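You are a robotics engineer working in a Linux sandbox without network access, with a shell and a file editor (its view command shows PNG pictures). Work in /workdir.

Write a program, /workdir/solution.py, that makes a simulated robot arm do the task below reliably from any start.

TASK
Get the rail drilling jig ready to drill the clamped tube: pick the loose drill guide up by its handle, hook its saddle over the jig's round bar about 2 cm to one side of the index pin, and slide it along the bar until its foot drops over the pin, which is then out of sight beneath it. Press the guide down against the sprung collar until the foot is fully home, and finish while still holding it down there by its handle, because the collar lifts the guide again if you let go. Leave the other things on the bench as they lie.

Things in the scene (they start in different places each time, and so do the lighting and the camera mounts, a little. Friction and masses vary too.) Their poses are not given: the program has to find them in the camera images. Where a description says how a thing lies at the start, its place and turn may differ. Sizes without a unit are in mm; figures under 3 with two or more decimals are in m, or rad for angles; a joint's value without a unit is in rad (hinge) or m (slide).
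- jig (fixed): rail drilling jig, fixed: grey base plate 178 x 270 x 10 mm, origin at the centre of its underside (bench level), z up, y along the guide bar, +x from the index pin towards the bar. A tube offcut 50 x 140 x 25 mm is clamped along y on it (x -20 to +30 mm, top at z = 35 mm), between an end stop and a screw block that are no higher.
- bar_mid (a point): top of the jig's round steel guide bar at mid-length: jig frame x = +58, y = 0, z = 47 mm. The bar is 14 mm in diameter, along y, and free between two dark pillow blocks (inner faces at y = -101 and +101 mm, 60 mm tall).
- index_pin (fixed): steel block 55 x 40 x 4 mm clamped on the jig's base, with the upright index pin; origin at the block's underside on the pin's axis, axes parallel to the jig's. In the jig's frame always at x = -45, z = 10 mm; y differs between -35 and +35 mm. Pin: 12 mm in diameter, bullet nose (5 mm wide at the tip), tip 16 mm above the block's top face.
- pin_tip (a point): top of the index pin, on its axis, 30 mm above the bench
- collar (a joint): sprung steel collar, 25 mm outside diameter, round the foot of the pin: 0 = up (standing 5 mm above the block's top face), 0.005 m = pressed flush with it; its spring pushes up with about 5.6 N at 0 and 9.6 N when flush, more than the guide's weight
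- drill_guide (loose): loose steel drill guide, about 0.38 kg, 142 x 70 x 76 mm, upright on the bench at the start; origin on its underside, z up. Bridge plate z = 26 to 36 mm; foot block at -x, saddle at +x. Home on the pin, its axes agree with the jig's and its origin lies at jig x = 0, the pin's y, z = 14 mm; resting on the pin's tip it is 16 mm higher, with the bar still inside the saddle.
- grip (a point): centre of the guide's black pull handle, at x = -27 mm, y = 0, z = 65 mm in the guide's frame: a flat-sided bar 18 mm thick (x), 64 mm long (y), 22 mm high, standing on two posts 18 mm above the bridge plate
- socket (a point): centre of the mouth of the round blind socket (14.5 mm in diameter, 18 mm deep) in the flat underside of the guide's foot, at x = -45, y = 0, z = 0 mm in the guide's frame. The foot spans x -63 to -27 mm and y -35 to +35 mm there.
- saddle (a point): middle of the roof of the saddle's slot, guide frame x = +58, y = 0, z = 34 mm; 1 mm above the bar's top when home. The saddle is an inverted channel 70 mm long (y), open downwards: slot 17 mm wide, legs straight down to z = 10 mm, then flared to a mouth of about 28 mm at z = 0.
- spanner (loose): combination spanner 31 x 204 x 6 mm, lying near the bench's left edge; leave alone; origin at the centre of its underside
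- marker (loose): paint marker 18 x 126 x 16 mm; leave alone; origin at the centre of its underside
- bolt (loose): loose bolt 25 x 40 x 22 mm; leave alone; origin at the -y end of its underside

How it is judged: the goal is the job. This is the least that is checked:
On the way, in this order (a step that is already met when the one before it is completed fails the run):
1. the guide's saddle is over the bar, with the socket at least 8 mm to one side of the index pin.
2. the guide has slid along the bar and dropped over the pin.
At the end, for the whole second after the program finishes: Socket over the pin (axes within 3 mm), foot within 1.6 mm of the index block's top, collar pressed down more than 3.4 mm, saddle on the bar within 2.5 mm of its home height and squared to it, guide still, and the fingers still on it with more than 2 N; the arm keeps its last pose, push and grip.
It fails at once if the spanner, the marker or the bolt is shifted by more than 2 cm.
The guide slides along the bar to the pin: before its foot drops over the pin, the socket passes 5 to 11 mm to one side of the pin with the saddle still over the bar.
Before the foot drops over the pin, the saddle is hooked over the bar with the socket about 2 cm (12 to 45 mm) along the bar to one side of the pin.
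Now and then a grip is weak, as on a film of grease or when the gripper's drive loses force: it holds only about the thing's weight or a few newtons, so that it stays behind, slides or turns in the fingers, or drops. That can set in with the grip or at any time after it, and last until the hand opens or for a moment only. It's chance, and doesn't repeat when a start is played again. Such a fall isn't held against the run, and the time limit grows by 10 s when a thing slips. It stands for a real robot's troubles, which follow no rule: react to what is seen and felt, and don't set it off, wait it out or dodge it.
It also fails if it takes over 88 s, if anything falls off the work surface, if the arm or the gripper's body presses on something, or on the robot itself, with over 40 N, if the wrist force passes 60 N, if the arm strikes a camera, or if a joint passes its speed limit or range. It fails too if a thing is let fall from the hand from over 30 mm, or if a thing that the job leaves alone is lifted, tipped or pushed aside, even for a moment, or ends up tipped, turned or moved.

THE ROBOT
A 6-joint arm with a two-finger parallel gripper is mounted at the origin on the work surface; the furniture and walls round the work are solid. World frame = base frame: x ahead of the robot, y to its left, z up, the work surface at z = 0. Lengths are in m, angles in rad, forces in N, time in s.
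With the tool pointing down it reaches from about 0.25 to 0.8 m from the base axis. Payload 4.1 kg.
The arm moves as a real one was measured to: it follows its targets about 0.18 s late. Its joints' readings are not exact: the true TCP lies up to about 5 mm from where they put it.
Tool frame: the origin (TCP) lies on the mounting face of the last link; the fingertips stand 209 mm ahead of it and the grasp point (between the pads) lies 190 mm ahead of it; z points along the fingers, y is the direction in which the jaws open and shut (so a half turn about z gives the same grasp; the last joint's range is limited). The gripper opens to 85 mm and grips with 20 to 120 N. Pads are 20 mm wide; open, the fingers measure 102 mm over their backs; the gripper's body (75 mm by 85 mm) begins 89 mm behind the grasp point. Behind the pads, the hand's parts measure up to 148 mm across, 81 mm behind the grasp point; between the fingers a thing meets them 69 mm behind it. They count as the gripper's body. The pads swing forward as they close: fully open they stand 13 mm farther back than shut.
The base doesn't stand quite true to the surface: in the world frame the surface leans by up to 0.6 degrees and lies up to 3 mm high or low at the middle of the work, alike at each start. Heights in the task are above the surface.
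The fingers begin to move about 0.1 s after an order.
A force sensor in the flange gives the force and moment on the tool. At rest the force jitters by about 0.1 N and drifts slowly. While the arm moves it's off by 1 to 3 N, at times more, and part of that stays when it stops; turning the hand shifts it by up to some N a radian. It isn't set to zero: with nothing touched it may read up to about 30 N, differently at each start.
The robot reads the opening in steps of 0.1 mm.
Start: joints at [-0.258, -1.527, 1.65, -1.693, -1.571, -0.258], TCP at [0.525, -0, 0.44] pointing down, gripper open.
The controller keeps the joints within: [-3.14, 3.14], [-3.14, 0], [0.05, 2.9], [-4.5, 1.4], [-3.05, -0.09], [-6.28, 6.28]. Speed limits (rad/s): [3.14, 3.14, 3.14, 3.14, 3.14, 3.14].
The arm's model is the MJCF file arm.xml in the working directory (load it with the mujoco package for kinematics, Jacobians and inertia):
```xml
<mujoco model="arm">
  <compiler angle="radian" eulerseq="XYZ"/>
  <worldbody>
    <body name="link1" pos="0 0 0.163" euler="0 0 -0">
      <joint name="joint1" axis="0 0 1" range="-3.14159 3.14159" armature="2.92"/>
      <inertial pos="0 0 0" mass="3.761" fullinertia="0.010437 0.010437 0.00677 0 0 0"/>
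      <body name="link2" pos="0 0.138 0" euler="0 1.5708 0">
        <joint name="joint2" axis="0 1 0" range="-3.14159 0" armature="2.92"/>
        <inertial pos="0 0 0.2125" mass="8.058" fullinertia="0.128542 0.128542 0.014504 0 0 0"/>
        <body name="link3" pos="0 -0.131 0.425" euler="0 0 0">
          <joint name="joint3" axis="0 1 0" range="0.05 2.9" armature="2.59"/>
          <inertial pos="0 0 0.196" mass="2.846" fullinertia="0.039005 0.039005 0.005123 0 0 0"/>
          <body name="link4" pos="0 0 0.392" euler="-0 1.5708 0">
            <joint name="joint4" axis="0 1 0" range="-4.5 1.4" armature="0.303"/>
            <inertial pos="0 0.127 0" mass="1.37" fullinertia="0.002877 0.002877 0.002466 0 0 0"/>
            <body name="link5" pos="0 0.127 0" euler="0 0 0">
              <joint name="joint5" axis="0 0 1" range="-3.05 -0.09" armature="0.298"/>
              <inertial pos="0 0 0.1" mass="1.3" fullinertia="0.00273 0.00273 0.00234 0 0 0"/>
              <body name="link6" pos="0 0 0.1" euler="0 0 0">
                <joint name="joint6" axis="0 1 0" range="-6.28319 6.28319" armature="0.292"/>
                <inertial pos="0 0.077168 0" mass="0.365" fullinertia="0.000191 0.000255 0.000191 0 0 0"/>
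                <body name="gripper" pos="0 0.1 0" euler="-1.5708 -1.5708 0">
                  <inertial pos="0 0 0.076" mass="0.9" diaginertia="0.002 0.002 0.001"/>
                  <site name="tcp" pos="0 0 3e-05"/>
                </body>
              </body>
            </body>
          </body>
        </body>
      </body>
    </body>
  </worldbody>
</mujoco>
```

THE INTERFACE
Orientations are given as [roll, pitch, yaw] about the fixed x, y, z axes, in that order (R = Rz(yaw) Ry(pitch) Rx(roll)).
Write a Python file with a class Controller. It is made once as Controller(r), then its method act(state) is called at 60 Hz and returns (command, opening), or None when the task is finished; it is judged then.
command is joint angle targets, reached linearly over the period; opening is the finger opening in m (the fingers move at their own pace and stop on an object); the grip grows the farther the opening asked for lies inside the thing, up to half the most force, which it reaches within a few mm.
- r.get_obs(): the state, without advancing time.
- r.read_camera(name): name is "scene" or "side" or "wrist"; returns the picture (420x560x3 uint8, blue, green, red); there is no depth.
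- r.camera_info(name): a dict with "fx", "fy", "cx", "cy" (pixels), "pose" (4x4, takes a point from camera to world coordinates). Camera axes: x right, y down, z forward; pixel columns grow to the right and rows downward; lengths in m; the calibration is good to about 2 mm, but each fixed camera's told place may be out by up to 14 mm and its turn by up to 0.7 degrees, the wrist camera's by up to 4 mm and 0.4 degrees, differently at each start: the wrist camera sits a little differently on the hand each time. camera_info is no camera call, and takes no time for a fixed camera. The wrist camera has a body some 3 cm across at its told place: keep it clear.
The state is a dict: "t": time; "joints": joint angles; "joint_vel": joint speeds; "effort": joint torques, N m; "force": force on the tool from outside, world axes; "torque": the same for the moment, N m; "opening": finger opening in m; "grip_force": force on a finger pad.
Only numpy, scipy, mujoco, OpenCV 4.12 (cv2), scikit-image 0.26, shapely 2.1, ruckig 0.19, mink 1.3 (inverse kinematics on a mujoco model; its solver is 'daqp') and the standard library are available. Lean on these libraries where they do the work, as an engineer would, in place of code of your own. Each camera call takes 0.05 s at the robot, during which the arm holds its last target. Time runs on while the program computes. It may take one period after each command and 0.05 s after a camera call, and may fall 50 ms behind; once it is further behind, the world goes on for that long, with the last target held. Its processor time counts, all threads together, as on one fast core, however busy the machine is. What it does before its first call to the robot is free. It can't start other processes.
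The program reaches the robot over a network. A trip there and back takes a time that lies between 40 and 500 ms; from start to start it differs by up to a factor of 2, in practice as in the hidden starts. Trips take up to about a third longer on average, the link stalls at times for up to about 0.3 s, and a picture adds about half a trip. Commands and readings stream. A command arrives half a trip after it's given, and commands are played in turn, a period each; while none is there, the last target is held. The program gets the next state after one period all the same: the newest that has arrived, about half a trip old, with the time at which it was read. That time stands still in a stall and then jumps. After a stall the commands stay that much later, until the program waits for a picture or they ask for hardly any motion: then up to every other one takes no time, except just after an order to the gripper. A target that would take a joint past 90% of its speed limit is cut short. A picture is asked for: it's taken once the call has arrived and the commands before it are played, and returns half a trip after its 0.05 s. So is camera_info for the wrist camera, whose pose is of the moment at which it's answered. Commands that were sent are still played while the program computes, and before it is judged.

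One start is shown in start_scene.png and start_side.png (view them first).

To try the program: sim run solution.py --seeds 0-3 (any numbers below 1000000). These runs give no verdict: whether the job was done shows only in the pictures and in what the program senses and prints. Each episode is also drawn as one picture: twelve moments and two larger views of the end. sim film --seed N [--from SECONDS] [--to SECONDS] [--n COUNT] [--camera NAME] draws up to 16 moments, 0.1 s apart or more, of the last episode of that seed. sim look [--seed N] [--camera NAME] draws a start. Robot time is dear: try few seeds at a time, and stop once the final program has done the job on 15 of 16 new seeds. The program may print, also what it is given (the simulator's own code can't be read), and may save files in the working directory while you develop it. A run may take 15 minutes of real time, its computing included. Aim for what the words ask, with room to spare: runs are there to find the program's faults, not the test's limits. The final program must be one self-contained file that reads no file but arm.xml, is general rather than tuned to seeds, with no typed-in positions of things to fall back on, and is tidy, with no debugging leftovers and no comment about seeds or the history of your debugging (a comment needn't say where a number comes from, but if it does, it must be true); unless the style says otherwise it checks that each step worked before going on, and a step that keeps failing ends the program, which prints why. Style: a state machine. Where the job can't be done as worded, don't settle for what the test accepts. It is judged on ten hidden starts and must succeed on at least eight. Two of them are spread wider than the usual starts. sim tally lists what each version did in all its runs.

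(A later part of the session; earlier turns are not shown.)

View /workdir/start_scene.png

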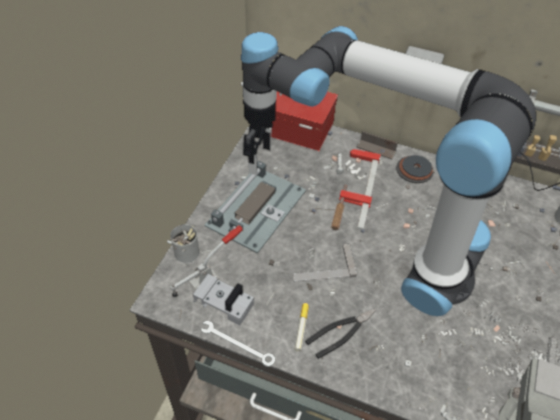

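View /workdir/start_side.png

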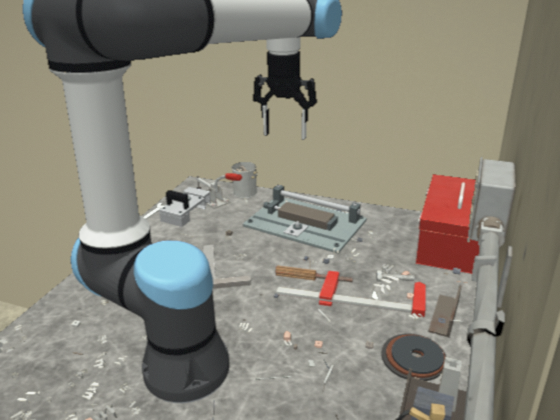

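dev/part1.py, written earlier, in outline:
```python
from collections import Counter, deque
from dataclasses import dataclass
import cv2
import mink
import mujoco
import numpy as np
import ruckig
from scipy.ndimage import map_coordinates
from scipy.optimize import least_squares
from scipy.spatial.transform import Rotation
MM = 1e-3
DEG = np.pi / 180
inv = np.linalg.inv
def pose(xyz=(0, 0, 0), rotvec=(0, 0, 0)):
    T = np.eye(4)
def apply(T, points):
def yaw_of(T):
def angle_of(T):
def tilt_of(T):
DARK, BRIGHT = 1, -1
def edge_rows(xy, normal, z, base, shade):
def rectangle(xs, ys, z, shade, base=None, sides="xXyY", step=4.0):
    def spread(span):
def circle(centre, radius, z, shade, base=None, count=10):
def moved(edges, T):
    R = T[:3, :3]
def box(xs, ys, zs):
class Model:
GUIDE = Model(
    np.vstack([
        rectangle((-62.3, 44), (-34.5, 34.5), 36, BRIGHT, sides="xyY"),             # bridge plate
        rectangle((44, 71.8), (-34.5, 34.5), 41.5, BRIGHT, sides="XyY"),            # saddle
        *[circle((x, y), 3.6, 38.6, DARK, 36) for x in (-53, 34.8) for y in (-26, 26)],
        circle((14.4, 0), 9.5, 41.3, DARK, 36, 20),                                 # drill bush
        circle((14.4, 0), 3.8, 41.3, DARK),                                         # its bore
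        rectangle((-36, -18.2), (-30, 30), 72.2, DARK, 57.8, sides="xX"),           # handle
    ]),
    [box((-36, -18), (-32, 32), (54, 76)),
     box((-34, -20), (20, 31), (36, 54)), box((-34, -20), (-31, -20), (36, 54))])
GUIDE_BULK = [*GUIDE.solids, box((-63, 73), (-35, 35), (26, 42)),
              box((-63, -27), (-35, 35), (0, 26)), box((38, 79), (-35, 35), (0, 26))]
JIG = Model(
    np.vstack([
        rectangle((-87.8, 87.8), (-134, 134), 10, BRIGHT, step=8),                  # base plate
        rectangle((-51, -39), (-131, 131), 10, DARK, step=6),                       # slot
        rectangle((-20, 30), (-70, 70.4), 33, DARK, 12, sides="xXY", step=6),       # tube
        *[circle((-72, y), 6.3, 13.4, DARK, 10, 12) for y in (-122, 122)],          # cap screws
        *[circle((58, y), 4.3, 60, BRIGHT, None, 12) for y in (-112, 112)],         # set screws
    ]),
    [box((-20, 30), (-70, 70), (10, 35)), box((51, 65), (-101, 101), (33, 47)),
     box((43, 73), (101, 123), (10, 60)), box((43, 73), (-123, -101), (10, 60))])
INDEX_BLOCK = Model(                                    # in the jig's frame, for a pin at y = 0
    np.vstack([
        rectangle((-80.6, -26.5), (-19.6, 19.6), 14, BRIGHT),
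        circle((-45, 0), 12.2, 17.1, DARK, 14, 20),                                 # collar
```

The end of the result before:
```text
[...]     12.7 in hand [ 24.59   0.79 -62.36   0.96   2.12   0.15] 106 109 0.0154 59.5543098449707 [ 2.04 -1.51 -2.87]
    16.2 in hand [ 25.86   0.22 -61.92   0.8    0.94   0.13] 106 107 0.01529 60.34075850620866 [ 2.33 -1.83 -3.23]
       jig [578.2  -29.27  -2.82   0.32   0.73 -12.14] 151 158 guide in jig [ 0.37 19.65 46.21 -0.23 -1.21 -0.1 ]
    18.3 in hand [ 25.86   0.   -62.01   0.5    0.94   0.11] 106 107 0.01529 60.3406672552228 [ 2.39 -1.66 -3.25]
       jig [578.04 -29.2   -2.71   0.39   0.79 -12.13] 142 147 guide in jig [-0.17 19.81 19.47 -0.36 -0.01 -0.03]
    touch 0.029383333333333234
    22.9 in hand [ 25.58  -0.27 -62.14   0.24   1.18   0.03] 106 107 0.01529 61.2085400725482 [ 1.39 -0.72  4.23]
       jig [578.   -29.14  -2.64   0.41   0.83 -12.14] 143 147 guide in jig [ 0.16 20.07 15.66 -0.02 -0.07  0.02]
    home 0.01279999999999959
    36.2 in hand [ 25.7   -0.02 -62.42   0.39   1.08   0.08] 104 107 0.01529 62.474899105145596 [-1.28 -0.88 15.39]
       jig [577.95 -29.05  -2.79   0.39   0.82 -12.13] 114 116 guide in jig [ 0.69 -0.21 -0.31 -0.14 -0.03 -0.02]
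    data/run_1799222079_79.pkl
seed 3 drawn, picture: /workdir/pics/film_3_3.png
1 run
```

```bash
cd /workdir; cat > dev/show.py <<'E'
import sys,pickle,glob,cv2,numpy as np
f=sys.argv[1]; L,V=pickle.load(open(f,'rb'))
ims=[]
for v in V:
    im=v['im'].copy(); cv2.putText(im,'%.1f'%v['st']['t'],(5,20),0,.7,(0,255,255),2); ims.append(im)
if len(sys.argv)>2: ims=ims[int(sys.argv[2]):int(sys.argv[3])]
while len(ims)%3: ims.append(ims[0]*0)
cv2.imwrite('m.png',np.vstack([np.hstack(ims[i:i+3]) for i in range(0,len(ims),3)]))
E
cat > dev/log.py <<'E'
import sys,pickle,numpy as np
L,V=pickle.load(open(sys.argv[1],'rb')); a,b=float(sys.argv[2]),float(sys.argv[3]); k=int(sys.argv[4])
for r in L[(L[:,0]>a)&(L[:,0]<b)][::k]: print('%6.2f meas %7.2f %7.2f %6.2f cmd %7.2f %7.2f %6.2f F %6.1f %6.1f %6.1f  M %5.2f %5.2f %5.2f op %5.1f g %5.1f'%(r[0],*r[1:4]*1e3,*r[7:10]*1e3,*r[13:19],r[19]*1e3,r[20]))
E
f=$(ls -t data/run*|head -1); python dev/show.py $f; python dev/log.py $f 8.5 12.7 8;  python dev/log.py $f 19 41 10
```

View /workdir/m.png

View /workdir/pics/film_3_3.png

```text
  8.51 meas  513.07  210.27 139.39 cmd  512.91  210.74  90.33 F    2.7   -1.9    0.0  M -0.02 -0.03  0.00 op  77.9 g   0.0
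  8.70 meas  513.17  210.36 132.92 cmd  512.87  210.87  77.00 F    2.4   -1.1    0.6  M -0.01 -0.05  0.02 op  49.1 g   0.0
  8.83 meas  513.05  210.44 122.38 cmd  512.84  210.99  64.64 F    1.6   -0.9    0.5  M -0.03 -0.03  0.01 op  42.0 g   0.0
  8.97 meas  513.09  210.55 111.54 cmd  512.83  211.03  60.12 F    3.6   -1.6   -0.4  M -0.02 -0.04  0.02 op  42.0 g   0.0
  9.07 meas  513.08  210.65 102.26 cmd  512.83  211.03  60.05 F    3.0   -0.3    0.3  M -0.02 -0.03  0.02 op  42.0 g   0.0
  9.22 meas  513.01  210.79  86.84 cmd  512.83  211.03  60.05 F    2.4   -1.0    0.0  M -0.02 -0.03  0.02 op  42.0 g   0.0
  9.37 meas  512.95  210.91  73.53 cmd  512.83  211.03  60.05 F    1.6   -1.2   -0.0  M -0.04 -0.04  0.01 op  42.0 g   0.0
  9.49 meas  512.78  210.97  64.80 cmd  512.83  211.03  60.05 F    2.4   -1.7    0.3  M -0.02 -0.03  0.03 op  42.0 g   0.0
  9.60 meas  512.76  211.00  61.55 cmd  512.83  211.03  60.05 F    2.1   -1.5    0.4  M -0.01 -0.03  0.02 op  42.0 g   0.0
  9.77 meas  512.81  211.02  60.29 cmd  512.83  211.03  60.05 F    2.6   -1.3    0.8  M -0.02 -0.04  0.01 op  42.0 g   0.0
  9.88 meas  512.82  211.03  60.11 cmd  512.83  211.03  60.05 F    2.4   -1.5    0.6  M -0.03 -0.03  0.02 op  37.3 g   0.0
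 10.00 meas  512.83  211.03  60.07 cmd  512.83  211.03  60.05 F    2.2   -1.4    0.2  M -0.02 -0.03  0.01 op  19.8 g   0.0
 10.15 meas  513.05  211.08  60.37 cmd  512.83  211.03  60.05 F    2.4   -1.0    4.2  M -0.03  0.15  0.01 op  15.4 g  60.3
 10.28 meas  513.05  211.08  60.37 cmd  512.83  211.03  60.05 F    2.1   -0.9    4.6  M -0.02  0.15  0.01 op  15.4 g  60.3
 10.40 meas  513.05  211.08  60.37 cmd  512.83  211.03  60.05 F    2.2   -1.0    4.3  M -0.02  0.15  0.02 op  15.4 g  60.3
 10.55 meas  513.05  211.08  60.37 cmd  512.83  211.03  60.05 F    2.2   -0.9    4.3  M -0.03  0.16  0.02 op  15.4 g  60.3
 11.38 meas  513.06  211.08  60.37 cmd  512.83  211.03  60.08 F    2.2   -0.7    4.3  M -0.03  0.16  0.01 op  15.4 g  60.3
 11.51 meas  513.05  211.08  60.37 cmd  512.83  211.03  63.88 F    2.1   -0.9    4.2  M -0.02  0.14  0.02 op  15.4 g  60.3
 11.64 meas  513.06  211.08  60.37 cmd  512.83  211.03  75.90 F    2.1   -0.7    4.3  M -0.01  0.14  0.03 op  15.4 g  60.3
 11.78 meas  513.05  211.08  60.37 cmd  512.83  211.03  89.24 F    2.4   -0.8    4.4  M -0.02  0.15  0.03 op  15.4 g  60.3
 11.88 meas  513.05  211.08  60.37 cmd  512.83  211.03 102.57 F    2.3   -0.9    4.2  M -0.02  0.11  0.02 op  15.4 g  60.3
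 12.02 meas  512.54  210.99  60.99 cmd  512.83  211.03 115.90 F    2.2   -1.3   -4.2  M -0.05  0.06  0.02 op  15.4 g  59.6
 12.15 meas  512.47  210.97  67.47 cmd  512.83  211.03 127.26 F    2.3   -1.5   -3.8  M -0.04  0.03  0.00 op  15.4 g  59.6
 12.28 meas  512.60  210.99  78.07 cmd  512.83  211.03 130.04 F    2.1   -1.1   -2.9  M -0.03  0.03 -0.00 op  15.4 g  59.6
 12.41 meas  512.68  211.01  90.90 cmd  512.83  211.03 130.05 F    2.8   -1.6   -3.4  M -0.05  0.01  0.02 op  15.4 g  59.6
 12.57 meas  512.71  211.02 107.44 cmd  512.83  211.03 130.05 F    2.8   -1.0   -3.8  M -0.04  0.01  0.03 op  15.4 g  59.6
 19.01 meas  551.44  -30.50  92.64 cmd  551.60  -30.68  91.75 F    2.2   -2.2   -3.4  M  0.01  0.04  0.03 op  15.3 g  60.3
 19.20 meas  551.44  -30.49  92.64 cmd  551.56  -30.73  91.19 F    2.3   -2.2   -3.7  M  0.01  0.04  0.04 op  15.3 g  60.3
 19.37 meas  551.44  -30.50  92.63 cmd  551.56  -30.73  91.19 F    2.1   -2.0   -3.5  M  0.01  0.03  0.03 op  15.3 g  60.3
 19.53 meas  551.44  -30.52  92.22 cmd  551.56  -30.73  91.19 F    2.2   -2.3   -3.1  M  0.02  0.04  0.02 op  15.3 g  60.4
 19.67 meas  551.34  -30.62  91.28 cmd  551.56  -30.73  91.19 F    2.0   -2.1   -3.5  M -0.01  0.03  0.03 op  15.3 g  60.4
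 19.85 meas  551.32  -30.66  90.92 cmd  551.56  -30.73  91.19 F    2.2   -2.4   -3.2  M -0.02  0.03  0.02 op  15.3 g  60.4
 20.03 meas  551.32  -30.65  90.88 cmd  551.56  -30.72  91.09 F    2.2   -2.0   -3.1  M -0.01  0.03  0.02 op  15.3 g  60.4
 20.18 meas  551.32  -30.65  90.87 cmd  551.55  -30.72  90.92 F    2.1   -1.9   -3.1  M -0.00  0.03  0.04 op  15.3 g  60.4
 20.37 meas  551.32  -30.65  90.87 cmd  551.55  -30.72  90.75 F    2.2   -2.1   -2.8  M -0.01  0.02  0.02 op  15.3 g  60.4
 20.48 meas  551.32  -30.65  90.85 cmd  551.55  -30.72  90.59 F    2.1   -2.0   -3.2  M -0.01  0.04  0.03 op  15.3 g  60.4
 20.70 meas  551.32  -30.65  90.68 cmd  551.55  -30.72  90.42 F    1.9   -2.0   -2.8  M -0.01  0.03  0.03 op  15.3 g  60.4
 20.87 meas  551.31  -30.64  90.51 cmd  551.55  -30.72  90.25 F    2.2   -1.9   -2.9  M -0.01  0.02  0.03 op  15.3 g  60.4
 20.98 meas  551.31  -30.65  90.40 cmd  551.54  -30.72  90.09 F    2.1   -1.8   -3.0  M -0.00  0.03  0.02 op  15.3 g  60.4
 21.19 meas  551.31  -30.64  90.18 cmd  551.54  -30.71  89.92 F    2.2   -1.5   -3.3  M -0.01  0.03  0.01 op  15.3 g  60.4
 21.37 meas  551.31  -30.64  90.01 cmd  551.54  -30.71  89.75 F    2.1   -1.8   -3.1  M -0.01  0.03  0.03 op  15.3 g  60.4
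 21.53 meas  551.31  -30.64  89.84 cmd  551.54  -30.71  89.59 F    1.9   -2.1   -3.1  M -0.00  0.03  0.04 op  15.3 g  60.4
 21.68 meas  551.30  -30.64  89.69 cmd  551.54  -30.71  89.42 F    1.8   -2.0   -2.9  M -0.01  0.04  0.03 op  15.3 g  60.4
 21.87 meas  551.30  -30.64  89.51 cmd  551.53  -30.71  89.25 F    2.0   -2.3   -3.1  M -0.01  0.03  0.03 op  15.3 g  60.4
 22.01 meas  551.30  -30.63  89.37 cmd  551.53  -30.71  89.09 F    2.2   -2.1   -2.6  M -0.01  0.04  0.02 op  15.3 g  60.4
 22.18 meas  551.33  -30.64  89.25 cmd  551.53  -30.70  88.92 F    2.0   -1.9   -1.7  M  0.01  0.10  0.01 op  15.3 g  60.5
 22.34 meas  551.39  -30.64  89.18 cmd  551.53  -30.70  88.75 F    1.7   -1.3   -0.2  M  0.08  0.20  0.02 op  15.3 g  60.6
 22.50 meas  551.44  -30.64  89.13 cmd  551.53  -30.70  88.59 F    1.7   -1.4    0.8  M  0.11  0.28  0.01 op  15.3 g  60.8
 22.70 meas  551.50  -30.64  89.05 cmd  551.53  -30.70  88.57 F    1.1   -1.1    2.9  M  0.18  0.40  0.00 op  15.3 g  61.0
 22.84 meas  551.55  -30.64  89.00 cmd  551.53  -30.70  88.57 F    1.4   -0.9    3.8  M  0.22  0.48 -0.02 op  15.3 g  61.2
 23.62 meas  551.64  -30.63  88.90 cmd  551.37  -31.45  88.57 F    0.9   -0.4    6.3  M  0.34  0.69 -0.03 op  15.3 g  61.5
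 23.83 meas  551.64  -30.63  88.90 cmd  551.08  -32.78  88.56 F    1.0   -0.3    6.4  M  0.34  0.69 -0.03 op  15.3 g  61.5
 24.00 meas  551.64  -30.63  88.90 cmd  550.79  -34.11  88.55 F    1.1   -0.4    6.4  M  0.34  0.71 -0.04 op  15.3 g  61.5
 24.17 meas  551.64  -30.89  88.93 cmd  550.51  -35.45  88.54 F    1.8   -0.5    5.8  M  0.45  0.38 -0.02 op  15.3 g  61.5
 24.28 meas  551.58  -31.53  88.95 cmd  550.22  -36.78  88.53 F    2.5   -0.0    5.7  M  0.45  0.15 -0.01 op  15.3 g  61.5
 24.50 meas  551.28  -33.17  88.96 cmd  549.93  -38.11  88.52 F    2.3   -0.0    5.7  M  0.46  0.03 -0.02 op  15.3 g  61.5
 24.62 meas  551.08  -34.10  88.97 cmd  549.65  -39.45  88.51 F    2.7   -0.0    5.9  M  0.47  0.03 -0.01 op  15.3 g  61.5
 24.77 meas  550.82  -35.36  88.96 cmd  549.36  -40.78  88.50 F    2.7   -0.5    5.8  M  0.48  0.04 -0.01 op  15.3 g  61.5
 24.97 meas  550.49  -36.89  88.96 cmd  549.07  -42.11  88.49 F    2.4    0.3    5.5  M  0.51  0.04 -0.00 op  15.3 g  61.5
 25.17 meas  550.16  -38.49  88.95 cmd  548.79  -43.45  88.48 F    2.5    0.3    5.6  M  0.53  0.02 -0.01 op  15.3 g  61.5
 25.29 meas  549.95  -39.49  88.95 cmd  548.50  -44.78  88.47 F    3.0    0.6    5.8  M  0.54  0.02 -0.00 op  15.3 g  61.5
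 25.45 meas  549.67  -40.75  88.94 cmd  548.21  -46.11  88.47 F    2.4    0.2    6.1  M  0.54  0.03 -0.02 op  15.3 g  61.5
 25.64 meas  549.33  -42.29  88.92 cmd  547.93  -47.45  88.46 F    2.7   -0.1    5.3  M  0.53  0.01 -0.01 op  15.3 g  61.5
 25.81 meas  549.01  -43.63  88.85 cmd  547.64  -48.78  88.45 F    2.7   -0.0    4.7  M  0.48  0.00 -0.01 op  15.3 g  61.3
 26.00 meas  548.51  -45.18  88.63 cmd  547.36  -50.10  88.44 F    2.4   -0.8    0.4  M  0.25 -0.03  0.01 op  15.3 g  60.9
 26.14 meas  547.92  -46.31  88.18 cmd  547.32  -50.25  88.44 F    2.0   -1.5   -3.7  M -0.01  0.05  0.02 op  15.3 g  60.5
 26.32 meas  547.60  -47.78  88.14 cmd  547.32  -50.25  88.44 F    2.1   -1.6   -3.5  M  0.00  0.04  0.03 op  15.3 g  60.5
 26.49 meas  547.32  -49.11  88.12 cmd  547.32  -50.25  88.44 F    2.0   -1.6   -3.3  M -0.00  0.03  0.02 op  15.3 g  60.5
 26.64 meas  547.14  -49.92  88.12 cmd  547.32  -50.25  88.44 F    2.0   -1.5   -3.5  M -0.01  0.04  0.03 op  15.3 g  60.5
 26.82 meas  547.10  -50.14  88.12 cmd  547.32  -50.25  87.76 F    2.0   -1.9   -3.6  M -0.01  0.03  0.03 op  15.3 g  60.5
 26.98 meas  547.09  -50.17  88.12 cmd  547.31  -50.24  86.93 F    2.3   -2.0   -3.5  M -0.01  0.03  0.04 op  15.3 g  60.5
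 27.17 meas  547.09  -50.17  88.12 cmd  547.30  -50.23  86.10 F    2.1   -1.9   -3.6  M  0.01  0.04  0.02 op  15.3 g  60.5
 27.31 meas  547.09  -50.17  87.84 cmd  547.29  -50.22  85.26 F    1.7   -1.9   -3.5  M  0.01  0.04  0.02 op  15.3 g  60.5
 27.50 meas  547.07  -50.16  87.00 cmd  547.28  -50.22  84.43 F    1.8   -1.6   -4.1  M  0.00  0.04  0.02 op  15.3 g  60.5
 27.65 meas  547.07  -50.15  86.27 cmd  547.27  -50.21  83.60 F    1.7   -2.4   -3.8  M -0.01  0.03  0.02 op  15.3 g  60.5
 27.83 meas  547.05  -50.14  85.39 cmd  547.26  -50.20  82.76 F    1.8   -2.4   -3.7  M -0.01  0.04  0.03 op  15.3 g  60.5
 27.98 meas  547.05  -50.13  84.68 cmd  547.25  -50.19  81.93 F    2.0   -2.8   -3.6  M -0.00  0.05  0.02 op  15.3 g  60.5
 28.15 meas  547.04  -50.13  83.86 cmd  547.23  -50.18  81.10 F    1.8   -2.2   -3.5  M  0.00  0.05  0.03 op  15.3 g  60.5
 28.32 meas  547.03  -50.12  83.02 cmd  547.22  -50.18  80.26 F    1.9   -2.4   -3.1  M -0.02  0.03  0.03 op  15.3 g  60.5
 28.49 meas  547.02  -50.12  82.19 cmd  547.21  -50.17  79.43 F    2.1   -1.9   -3.5  M -0.01  0.04  0.03 op  15.3 g  60.5
 28.62 meas  547.01  -50.11  81.52 cmd  547.21  -50.16  79.00 F    2.4   -2.1   -3.4  M -0.01  0.04  0.03 op  15.3 g  60.5
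 28.83 meas  546.99  -50.09  80.48 cmd  547.21  -50.16  78.84 F    1.9   -1.7   -3.5  M -0.00  0.03  0.03 op  15.3 g  60.5
 28.99 meas  546.98  -50.09  79.68 cmd  547.21  -50.16  78.67 F    2.1   -1.9   -3.2  M -0.00  0.04  0.02 op  15.3 g  60.5
 29.12 meas  546.97  -50.08  79.07 cmd  547.20  -50.16  78.50 F    1.8   -2.0   -3.3  M -0.00  0.04  0.03 op  15.3 g  60.5
 29.30 meas  546.97  -50.08  78.71 cmd  547.20  -50.16  78.34 F    2.1   -1.8   -3.0  M  0.01  0.04  0.03 op  15.3 g  60.5
 29.48 meas  546.97  -50.08  78.48 cmd  547.20  -50.16  78.17 F    1.9   -1.6   -3.0  M  0.00  0.04  0.02 op  15.3 g  60.5
 29.62 meas  546.96  -50.08  78.33 cmd  547.20  -50.16  78.00 F    2.0   -1.4   -3.1  M -0.02  0.04  0.02 op  15.3 g  60.5
 29.83 meas  547.03  -50.10  78.21 cmd  547.20  -50.15  77.84 F    1.6   -1.5   -0.7  M  0.05  0.20  0.01 op  15.3 g  60.6
 29.95 meas  547.08  -50.11  78.19 cmd  547.19  -50.15  77.67 F    1.6   -1.5    0.5  M  0.08  0.30  0.02 op  15.3 g  60.8
 30.09 meas  547.14  -50.13  78.15 cmd  547.19  -50.15  77.50 F    1.2   -1.6    2.6  M  0.11  0.39  0.04 op  15.3 g  60.9
 30.30 meas  547.16  -50.13  78.00 cmd  547.19  -50.15  77.34 F    1.0   -1.6    2.6  M  0.11  0.42  0.03 op  15.3 g  61.0
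 30.48 meas  547.16  -50.13  77.84 cmd  547.19  -50.15  77.17 F    1.1   -1.8    2.5  M  0.12  0.43  0.03 op  15.3 g  61.0
 30.67 meas  547.16  -50.13  77.67 cmd  547.19  -50.15  77.00 F    1.1   -1.5    2.8  M  0.12  0.44  0.04 op  15.3 g  61.0
 30.80 meas  547.17  -50.13  77.54 cmd  547.18  -50.14  76.84 F    1.0   -1.2    2.8  M  0.12  0.46  0.02 op  15.3 g  61.0
 31.00 meas  547.17  -50.13  77.34 cmd  547.18  -50.14  76.67 F    1.1   -1.4    2.9  M  0.14  0.47  0.01 op  15.3 g  61.0
 31.16 meas  547.17  -50.13  77.19 cmd  547.18  -50.14  76.50 F    0.9   -1.6    3.4  M  0.14  0.48  0.01 op  15.3 g  61.0
 31.31 meas  547.17  -50.13  77.05 cmd  547.18  -50.14  76.34 F    0.9   -1.3    3.2  M  0.14  0.49  0.02 op  15.3 g  61.1
 31.47 meas  547.17  -50.13  76.90 cmd  547.18  -50.14  76.17 F    0.9   -1.4    3.1  M  0.14  0.50  0.03 op  15.3 g  61.1
 31.66 meas  547.17  -50.13  76.71 cmd  547.17  -50.14  76.01 F    0.7   -1.2    3.6  M  0.16  0.51  0.01 op  15.3 g  61.1
 31.77 meas  547.17  -50.13  76.59 cmd  547.17  -50.13  75.84 F    0.7   -1.6    3.6  M  0.15  0.52  0.01 op  15.3 g  61.1
 31.96 meas  547.17  -50.13  76.46 cmd  547.17  -50.13  75.67 F    1.1   -1.7    3.5  M  0.16  0.52  0.02 op  15.3 g  61.1
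 32.16 meas  547.18  -50.12  76.24 cmd  547.17  -50.13  75.51 F    0.8   -1.5    3.6  M  0.16  0.54  0.01 op  15.3 g  61.1
 32.32 meas  547.18  -50.12  76.09 cmd  547.17  -50.13  75.34 F    0.7   -1.5    3.8  M  0.16  0.57  0.02 op  15.3 g  61.1
 32.50 meas  547.18  -50.12  75.91 cmd  547.16  -50.13  75.17 F    0.4   -1.5    3.7  M  0.17  0.57  0.01 op  15.3 g  61.2
 32.66 meas  547.18  -50.12  75.76 cmd  547.16  -50.13  75.01 F    0.4   -1.6    3.9  M  0.16  0.59  0.01 op  15.3 g  61.2
 32.82 meas  547.19  -50.12  75.60 cmd  547.16  -50.13  74.84 F    0.5   -1.2    4.2  M  0.18  0.60  0.02 op  15.3 g  61.2
 33.00 meas  547.19  -50.12  75.43 cmd  547.16  -50.12  74.67 F    0.3   -1.6    4.6  M  0.18  0.61  0.02 op  15.3 g  61.2
 33.12 meas  547.19  -50.12  75.33 cmd  547.16  -50.12  74.51 F    0.2   -1.2    4.5  M  0.19  0.61  0.02 op  15.3 g  61.2
 33.31 meas  547.19  -50.12  75.16 cmd  547.15  -50.12  74.34 F    0.2   -1.2    4.5  M  0.20  0.62  0.03 op  15.3 g  61.2
 33.50 meas  547.19  -50.12  74.97 cmd  547.15  -50.12  74.17 F    0.2   -1.7    5.0  M  0.18  0.64  0.02 op  15.3 g  61.2
 33.66 meas  547.19  -50.11  74.82 cmd  547.15  -50.12  74.01 F    0.4   -1.1    4.8  M  0.19  0.65  0.02 op  15.3 g  61.3
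 33.82 meas  547.19  -50.11  74.67 cmd  547.15  -50.12  73.84 F    0.2   -1.1    4.6  M  0.21  0.66  0.02 op  15.3 g  61.3
 33.98 meas  547.20  -50.12  74.51 cmd  547.15  -50.11  73.67 F    0.3   -1.1    5.0  M  0.22  0.69  0.01 op  15.3 g  61.3
 34.15 meas  547.20  -50.11  74.33 cmd  547.14  -50.11  73.51 F    0.1   -1.3    5.0  M  0.22  0.69  0.01 op  15.3 g  61.3
 34.33 meas  547.20  -50.12  74.18 cmd  547.14  -50.11  73.34 F    0.6   -1.2    5.0  M  0.22  0.70  0.01 op  15.3 g  61.3
 34.48 meas  547.20  -50.12  74.03 cmd  547.14  -50.11  73.17 F    0.2   -0.8    5.3  M  0.22  0.71  0.02 op  15.3 g  61.3
 34.65 meas  547.20  -50.11  73.85 cmd  547.14  -50.11  73.01 F    0.1   -0.8    5.3  M  0.23  0.73  0.03 op  15.3 g  61.4
 34.83 meas  547.23  -50.12  73.70 cmd  547.14  -50.11  72.84 F    0.4   -1.2    5.4  M  0.19  0.65  0.03 op  15.3 g  61.3
 34.98 meas  547.24  -50.12  73.57 cmd  547.13  -50.10  72.67 F    0.5   -0.9    6.0  M  0.23  0.65  0.04 op  15.3 g  61.4
 35.17 meas  547.24  -50.12  73.39 cmd  547.13  -50.10  72.51 F    0.4   -1.3    5.5  M  0.21  0.67  0.01 op  15.3 g  61.4
 35.29 meas  547.24  -50.12  73.27 cmd  547.13  -50.10  72.34 F    0.2   -1.1    6.1  M  0.22  0.69  0.03 op  15.3 g  61.4
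 35.46 meas  547.28  -50.13  73.16 cmd  547.13  -50.10  72.17 F    0.0   -1.0    6.9  M  0.23  0.73  0.01 op  15.3 g  61.5
 35.67 meas  547.37  -50.16  73.12 cmd  547.13  -50.10  72.01 F    0.3   -1.1    9.7  M  0.26  0.89  0.02 op  15.3 g  61.8
 35.83 meas  547.45  -50.18  73.09 cmd  547.12  -50.10  71.86 F   -0.2   -1.0   12.0  M  0.32  1.04  0.01 op  15.3 g  62.1
 35.98 meas  547.52  -50.21  73.07 cmd  547.12  -50.10  71.86 F   -0.6   -0.7   13.7  M  0.34  1.16  0.02 op  15.3 g  62.3
 36.14 meas  547.57  -50.23  73.05 cmd  547.12  -50.10  71.86 F   -1.1   -1.0   14.7  M  0.36  1.26  0.03 op  15.3 g  62.4
 36.92 meas  547.70  -50.27  73.00 cmd  547.12  -50.10  71.86 F   -2.1   -0.4   17.9  M  0.42  1.48  0.02 op  15.3 g  62.8
 37.11 meas  547.70  -50.26  73.00 cmd  547.12  -50.10  71.86 F   -1.9   -0.9   17.9  M  0.43  1.47  0.02 op  15.3 g  62.8
 37.28 meas  547.70  -50.26  73.00 cmd  547.12  -50.10  71.86 F   -2.1   -0.6   17.6  M  0.42  1.48  0.01 op  15.3 g  62.8
 37.44 meas  547.70  -50.27  73.01 cmd  547.12  -50.10  71.86 F   -2.0   -0.7   18.0  M  0.42  1.47  0.01 op  15.3 g  62.8
 37.62 meas  547.70  -50.27  73.00 cmd  547.12  -50.10  71.86 F   -2.0   -0.6   17.7  M  0.43  1.47  0.01 op  15.3 g  62.8
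 37.75 meas  547.70  -50.27  73.00 cmd  547.12  -50.10  71.86 F   -2.0   -0.6   17.9  M  0.43  1.47  0.02 op  15.3 g  62.8
 37.93 meas  547.70  -50.27  73.00 cmd  547.12  -50.10  71.86 F   -1.9   -0.6   18.1  M  0.43  1.47  0.01 op  15.3 g  62.8
 38.12 meas  547.70  -50.27  73.00 cmd  547.12  -50.10  71.86 F   -2.1   -0.5   17.6  M  0.42  1.47  0.02 op  15.3 g  62.8
 38.29 meas  547.70  -50.27  73.01 cmd  547.12  -50.10  71.86 F   -2.1   -0.7   18.1  M  0.42  1.47  0.03 op  15.3 g  62.8
 38.45 meas  547.70  -50.26  73.00 cmd  547.12  -50.10  71.86 F   -2.0   -0.6   18.0  M  0.41  1.46  0.00 op  15.3 g  62.8
 38.61 meas  547.70  -50.27  73.00 cmd  547.12  -50.10  71.86 F   -2.0   -0.8   17.8  M  0.42  1.48  0.02 op  15.3 g  62.8
 38.72 meas  547.70  -50.27  73.00 cmd  547.12  -50.10  71.86 F   -2.2   -0.6   17.9  M  0.42  1.47  0.03 op  15.3 g  62.8
```

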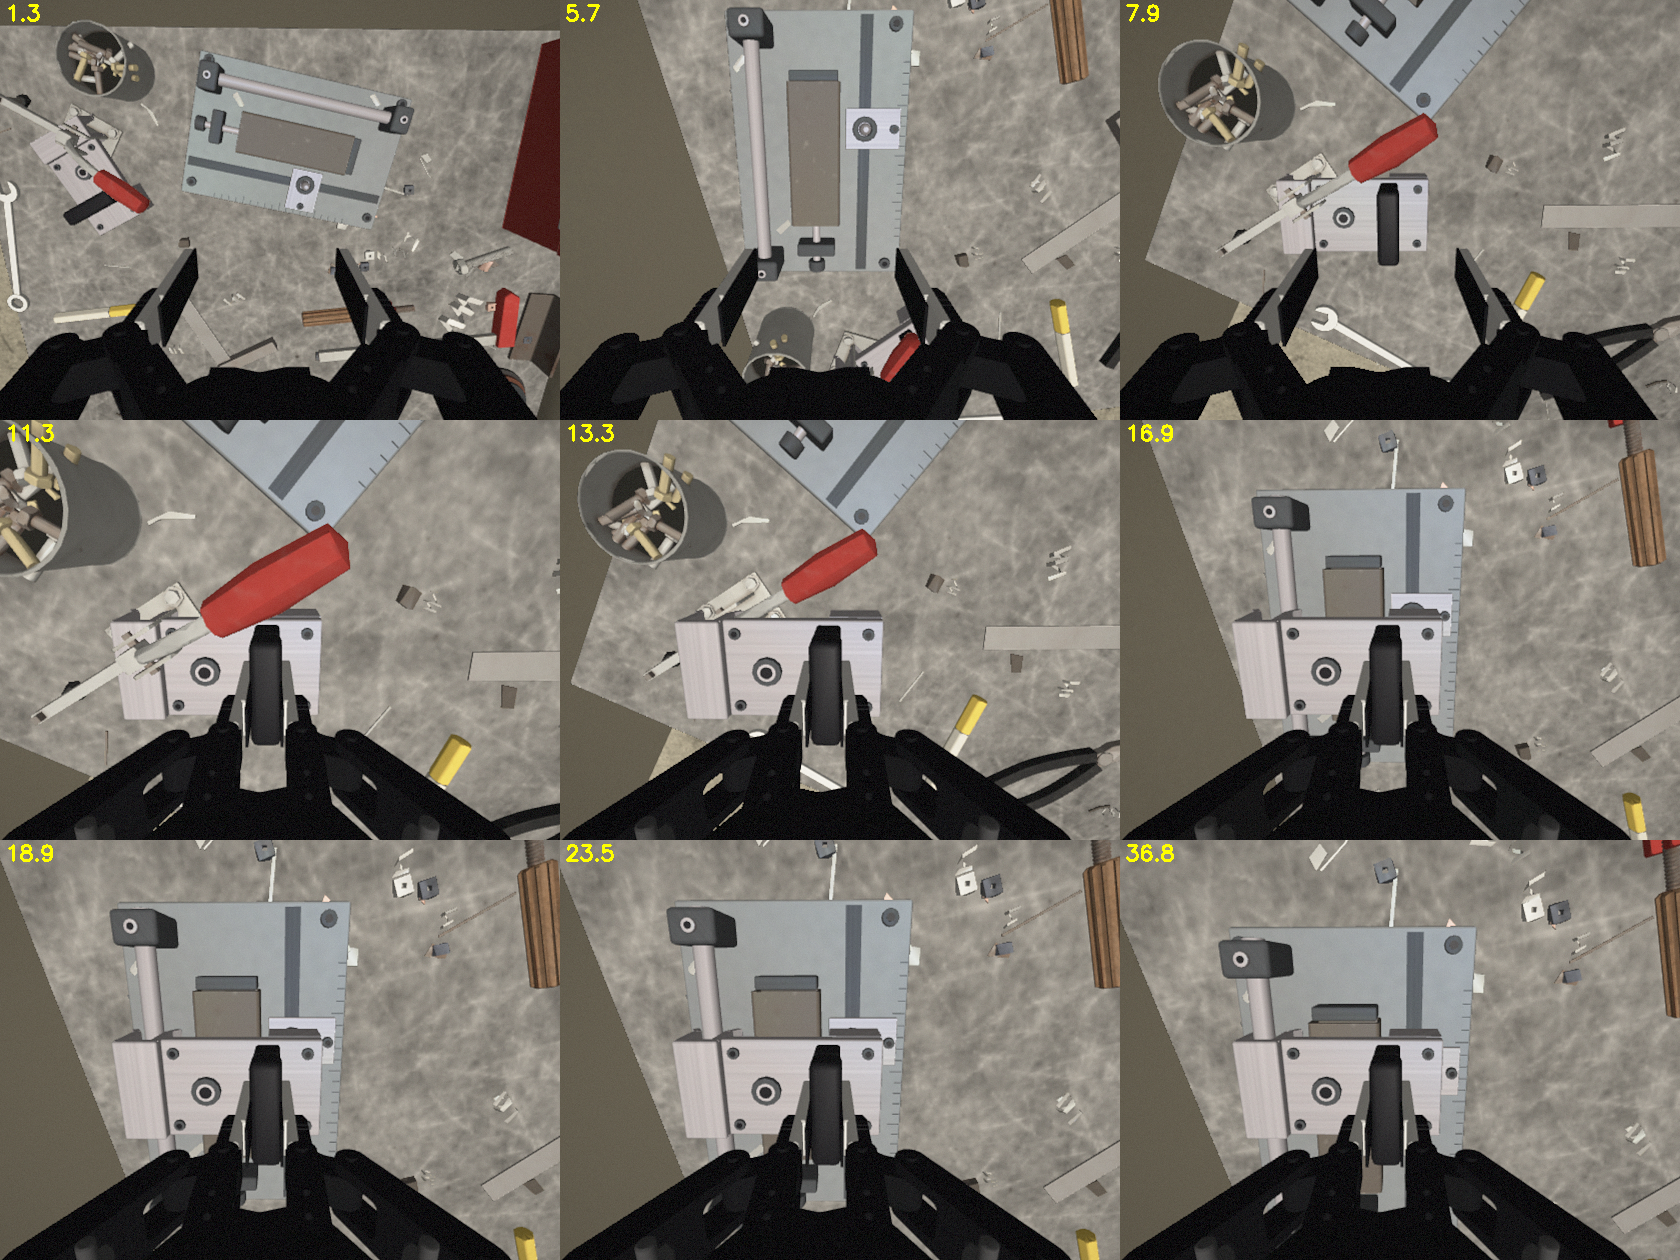

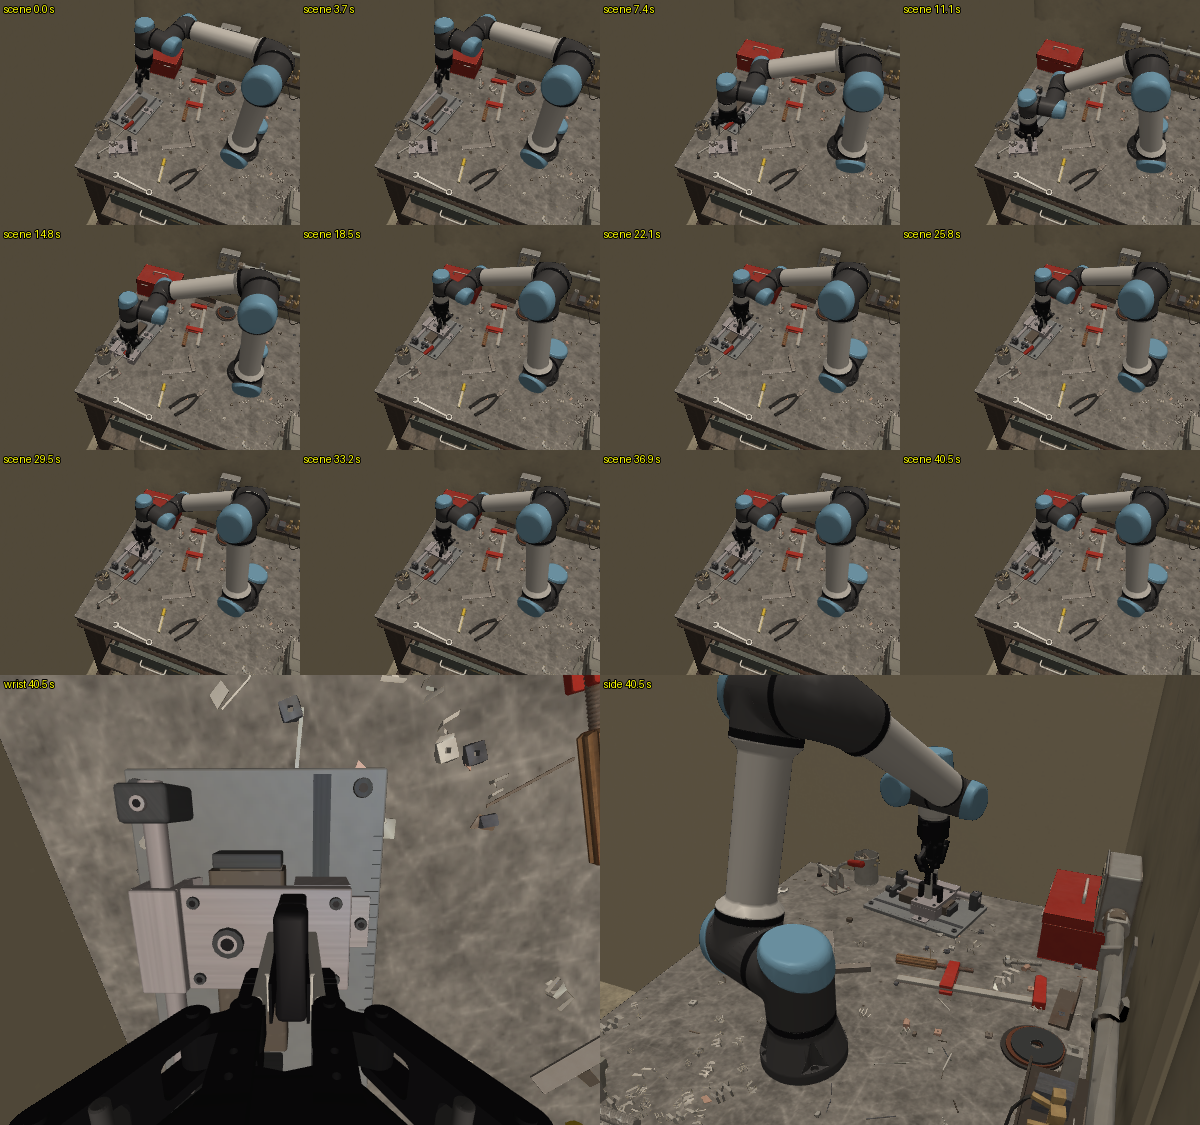

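```bash
cd /workdir; cat > dev/t2.py <<'E'
import sys,pickle,time,glob; sys.path.insert(0,'dev')
from part1 import *
np.set_printoptions(precision=2,suppress=True,linewidth=160)
L,V=pickle.load(open(sorted(glob.glob('data/run*'))[0],'rb'))
rng=np.random.default_rng(0); out=[]
for d in V[3:]:
    v=View(d['im'],d['lens'],d['cam'],d['blockers']); R=[]
    for k in range(10):
        f=v.fit(GUIDE,d['hand']@pose((.027,0,-.061))@pose(rng.normal(0,.001,3),rng.normal(0,.01,3)),[.004]*3+[.03]*3)
        R.append(to_coords(inv(d['hand'])@f.pose@pose((-.027,0,.061)))*[1e3,1e3,1e3,57.3,57.3,57.3])
    print(np.mean(R,0),np.std(R,0))
    im=cv2.resize(d['im'][170:320,100:340],None,fx=3.3,fy=3.3,interpolation=cv2.INTER_CUBIC)
    for p in v.outline(GUIDE,f.pose)[1]: cv2.circle(im,tuple(((p-(100,170)+.5)*3.3-.5).round().astype(int)),1,(0,255,0),-1)
    out.append(im)
cv2.imwrite('m.png',np.vstack([np.hstack(out[i:i+2]) for i in (0,2,4)]))
E
python dev/t2.py
```

View /workdir/m.png

```text
[ 0.03 -0.67  0.09  0.24  0.37 -0.07] [0.01 0.08 0.05 0.21 0.01 0.01]
[-0.14 -0.24 -0.44  0.78  2.1   0.14] [0.   0.07 0.04 0.19 0.01 0.01]
[-0.15 -0.55 -0.61  0.45  0.88  0.1 ] [0.   0.07 0.04 0.19 0.01 0.01]
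[-0.15 -0.49 -0.68  0.29  0.89  0.09] [0.01 0.08 0.05 0.23 0.03 0.01]
[-0.16 -0.46 -0.7   0.07  1.14  0.01] [0.01 0.05 0.05 0.13 0.02 0.01]
[-0.14 -0.32 -1.05  0.12  1.04  0.04] [0.01 0.1  0.04 0.24 0.02 0.03]
```

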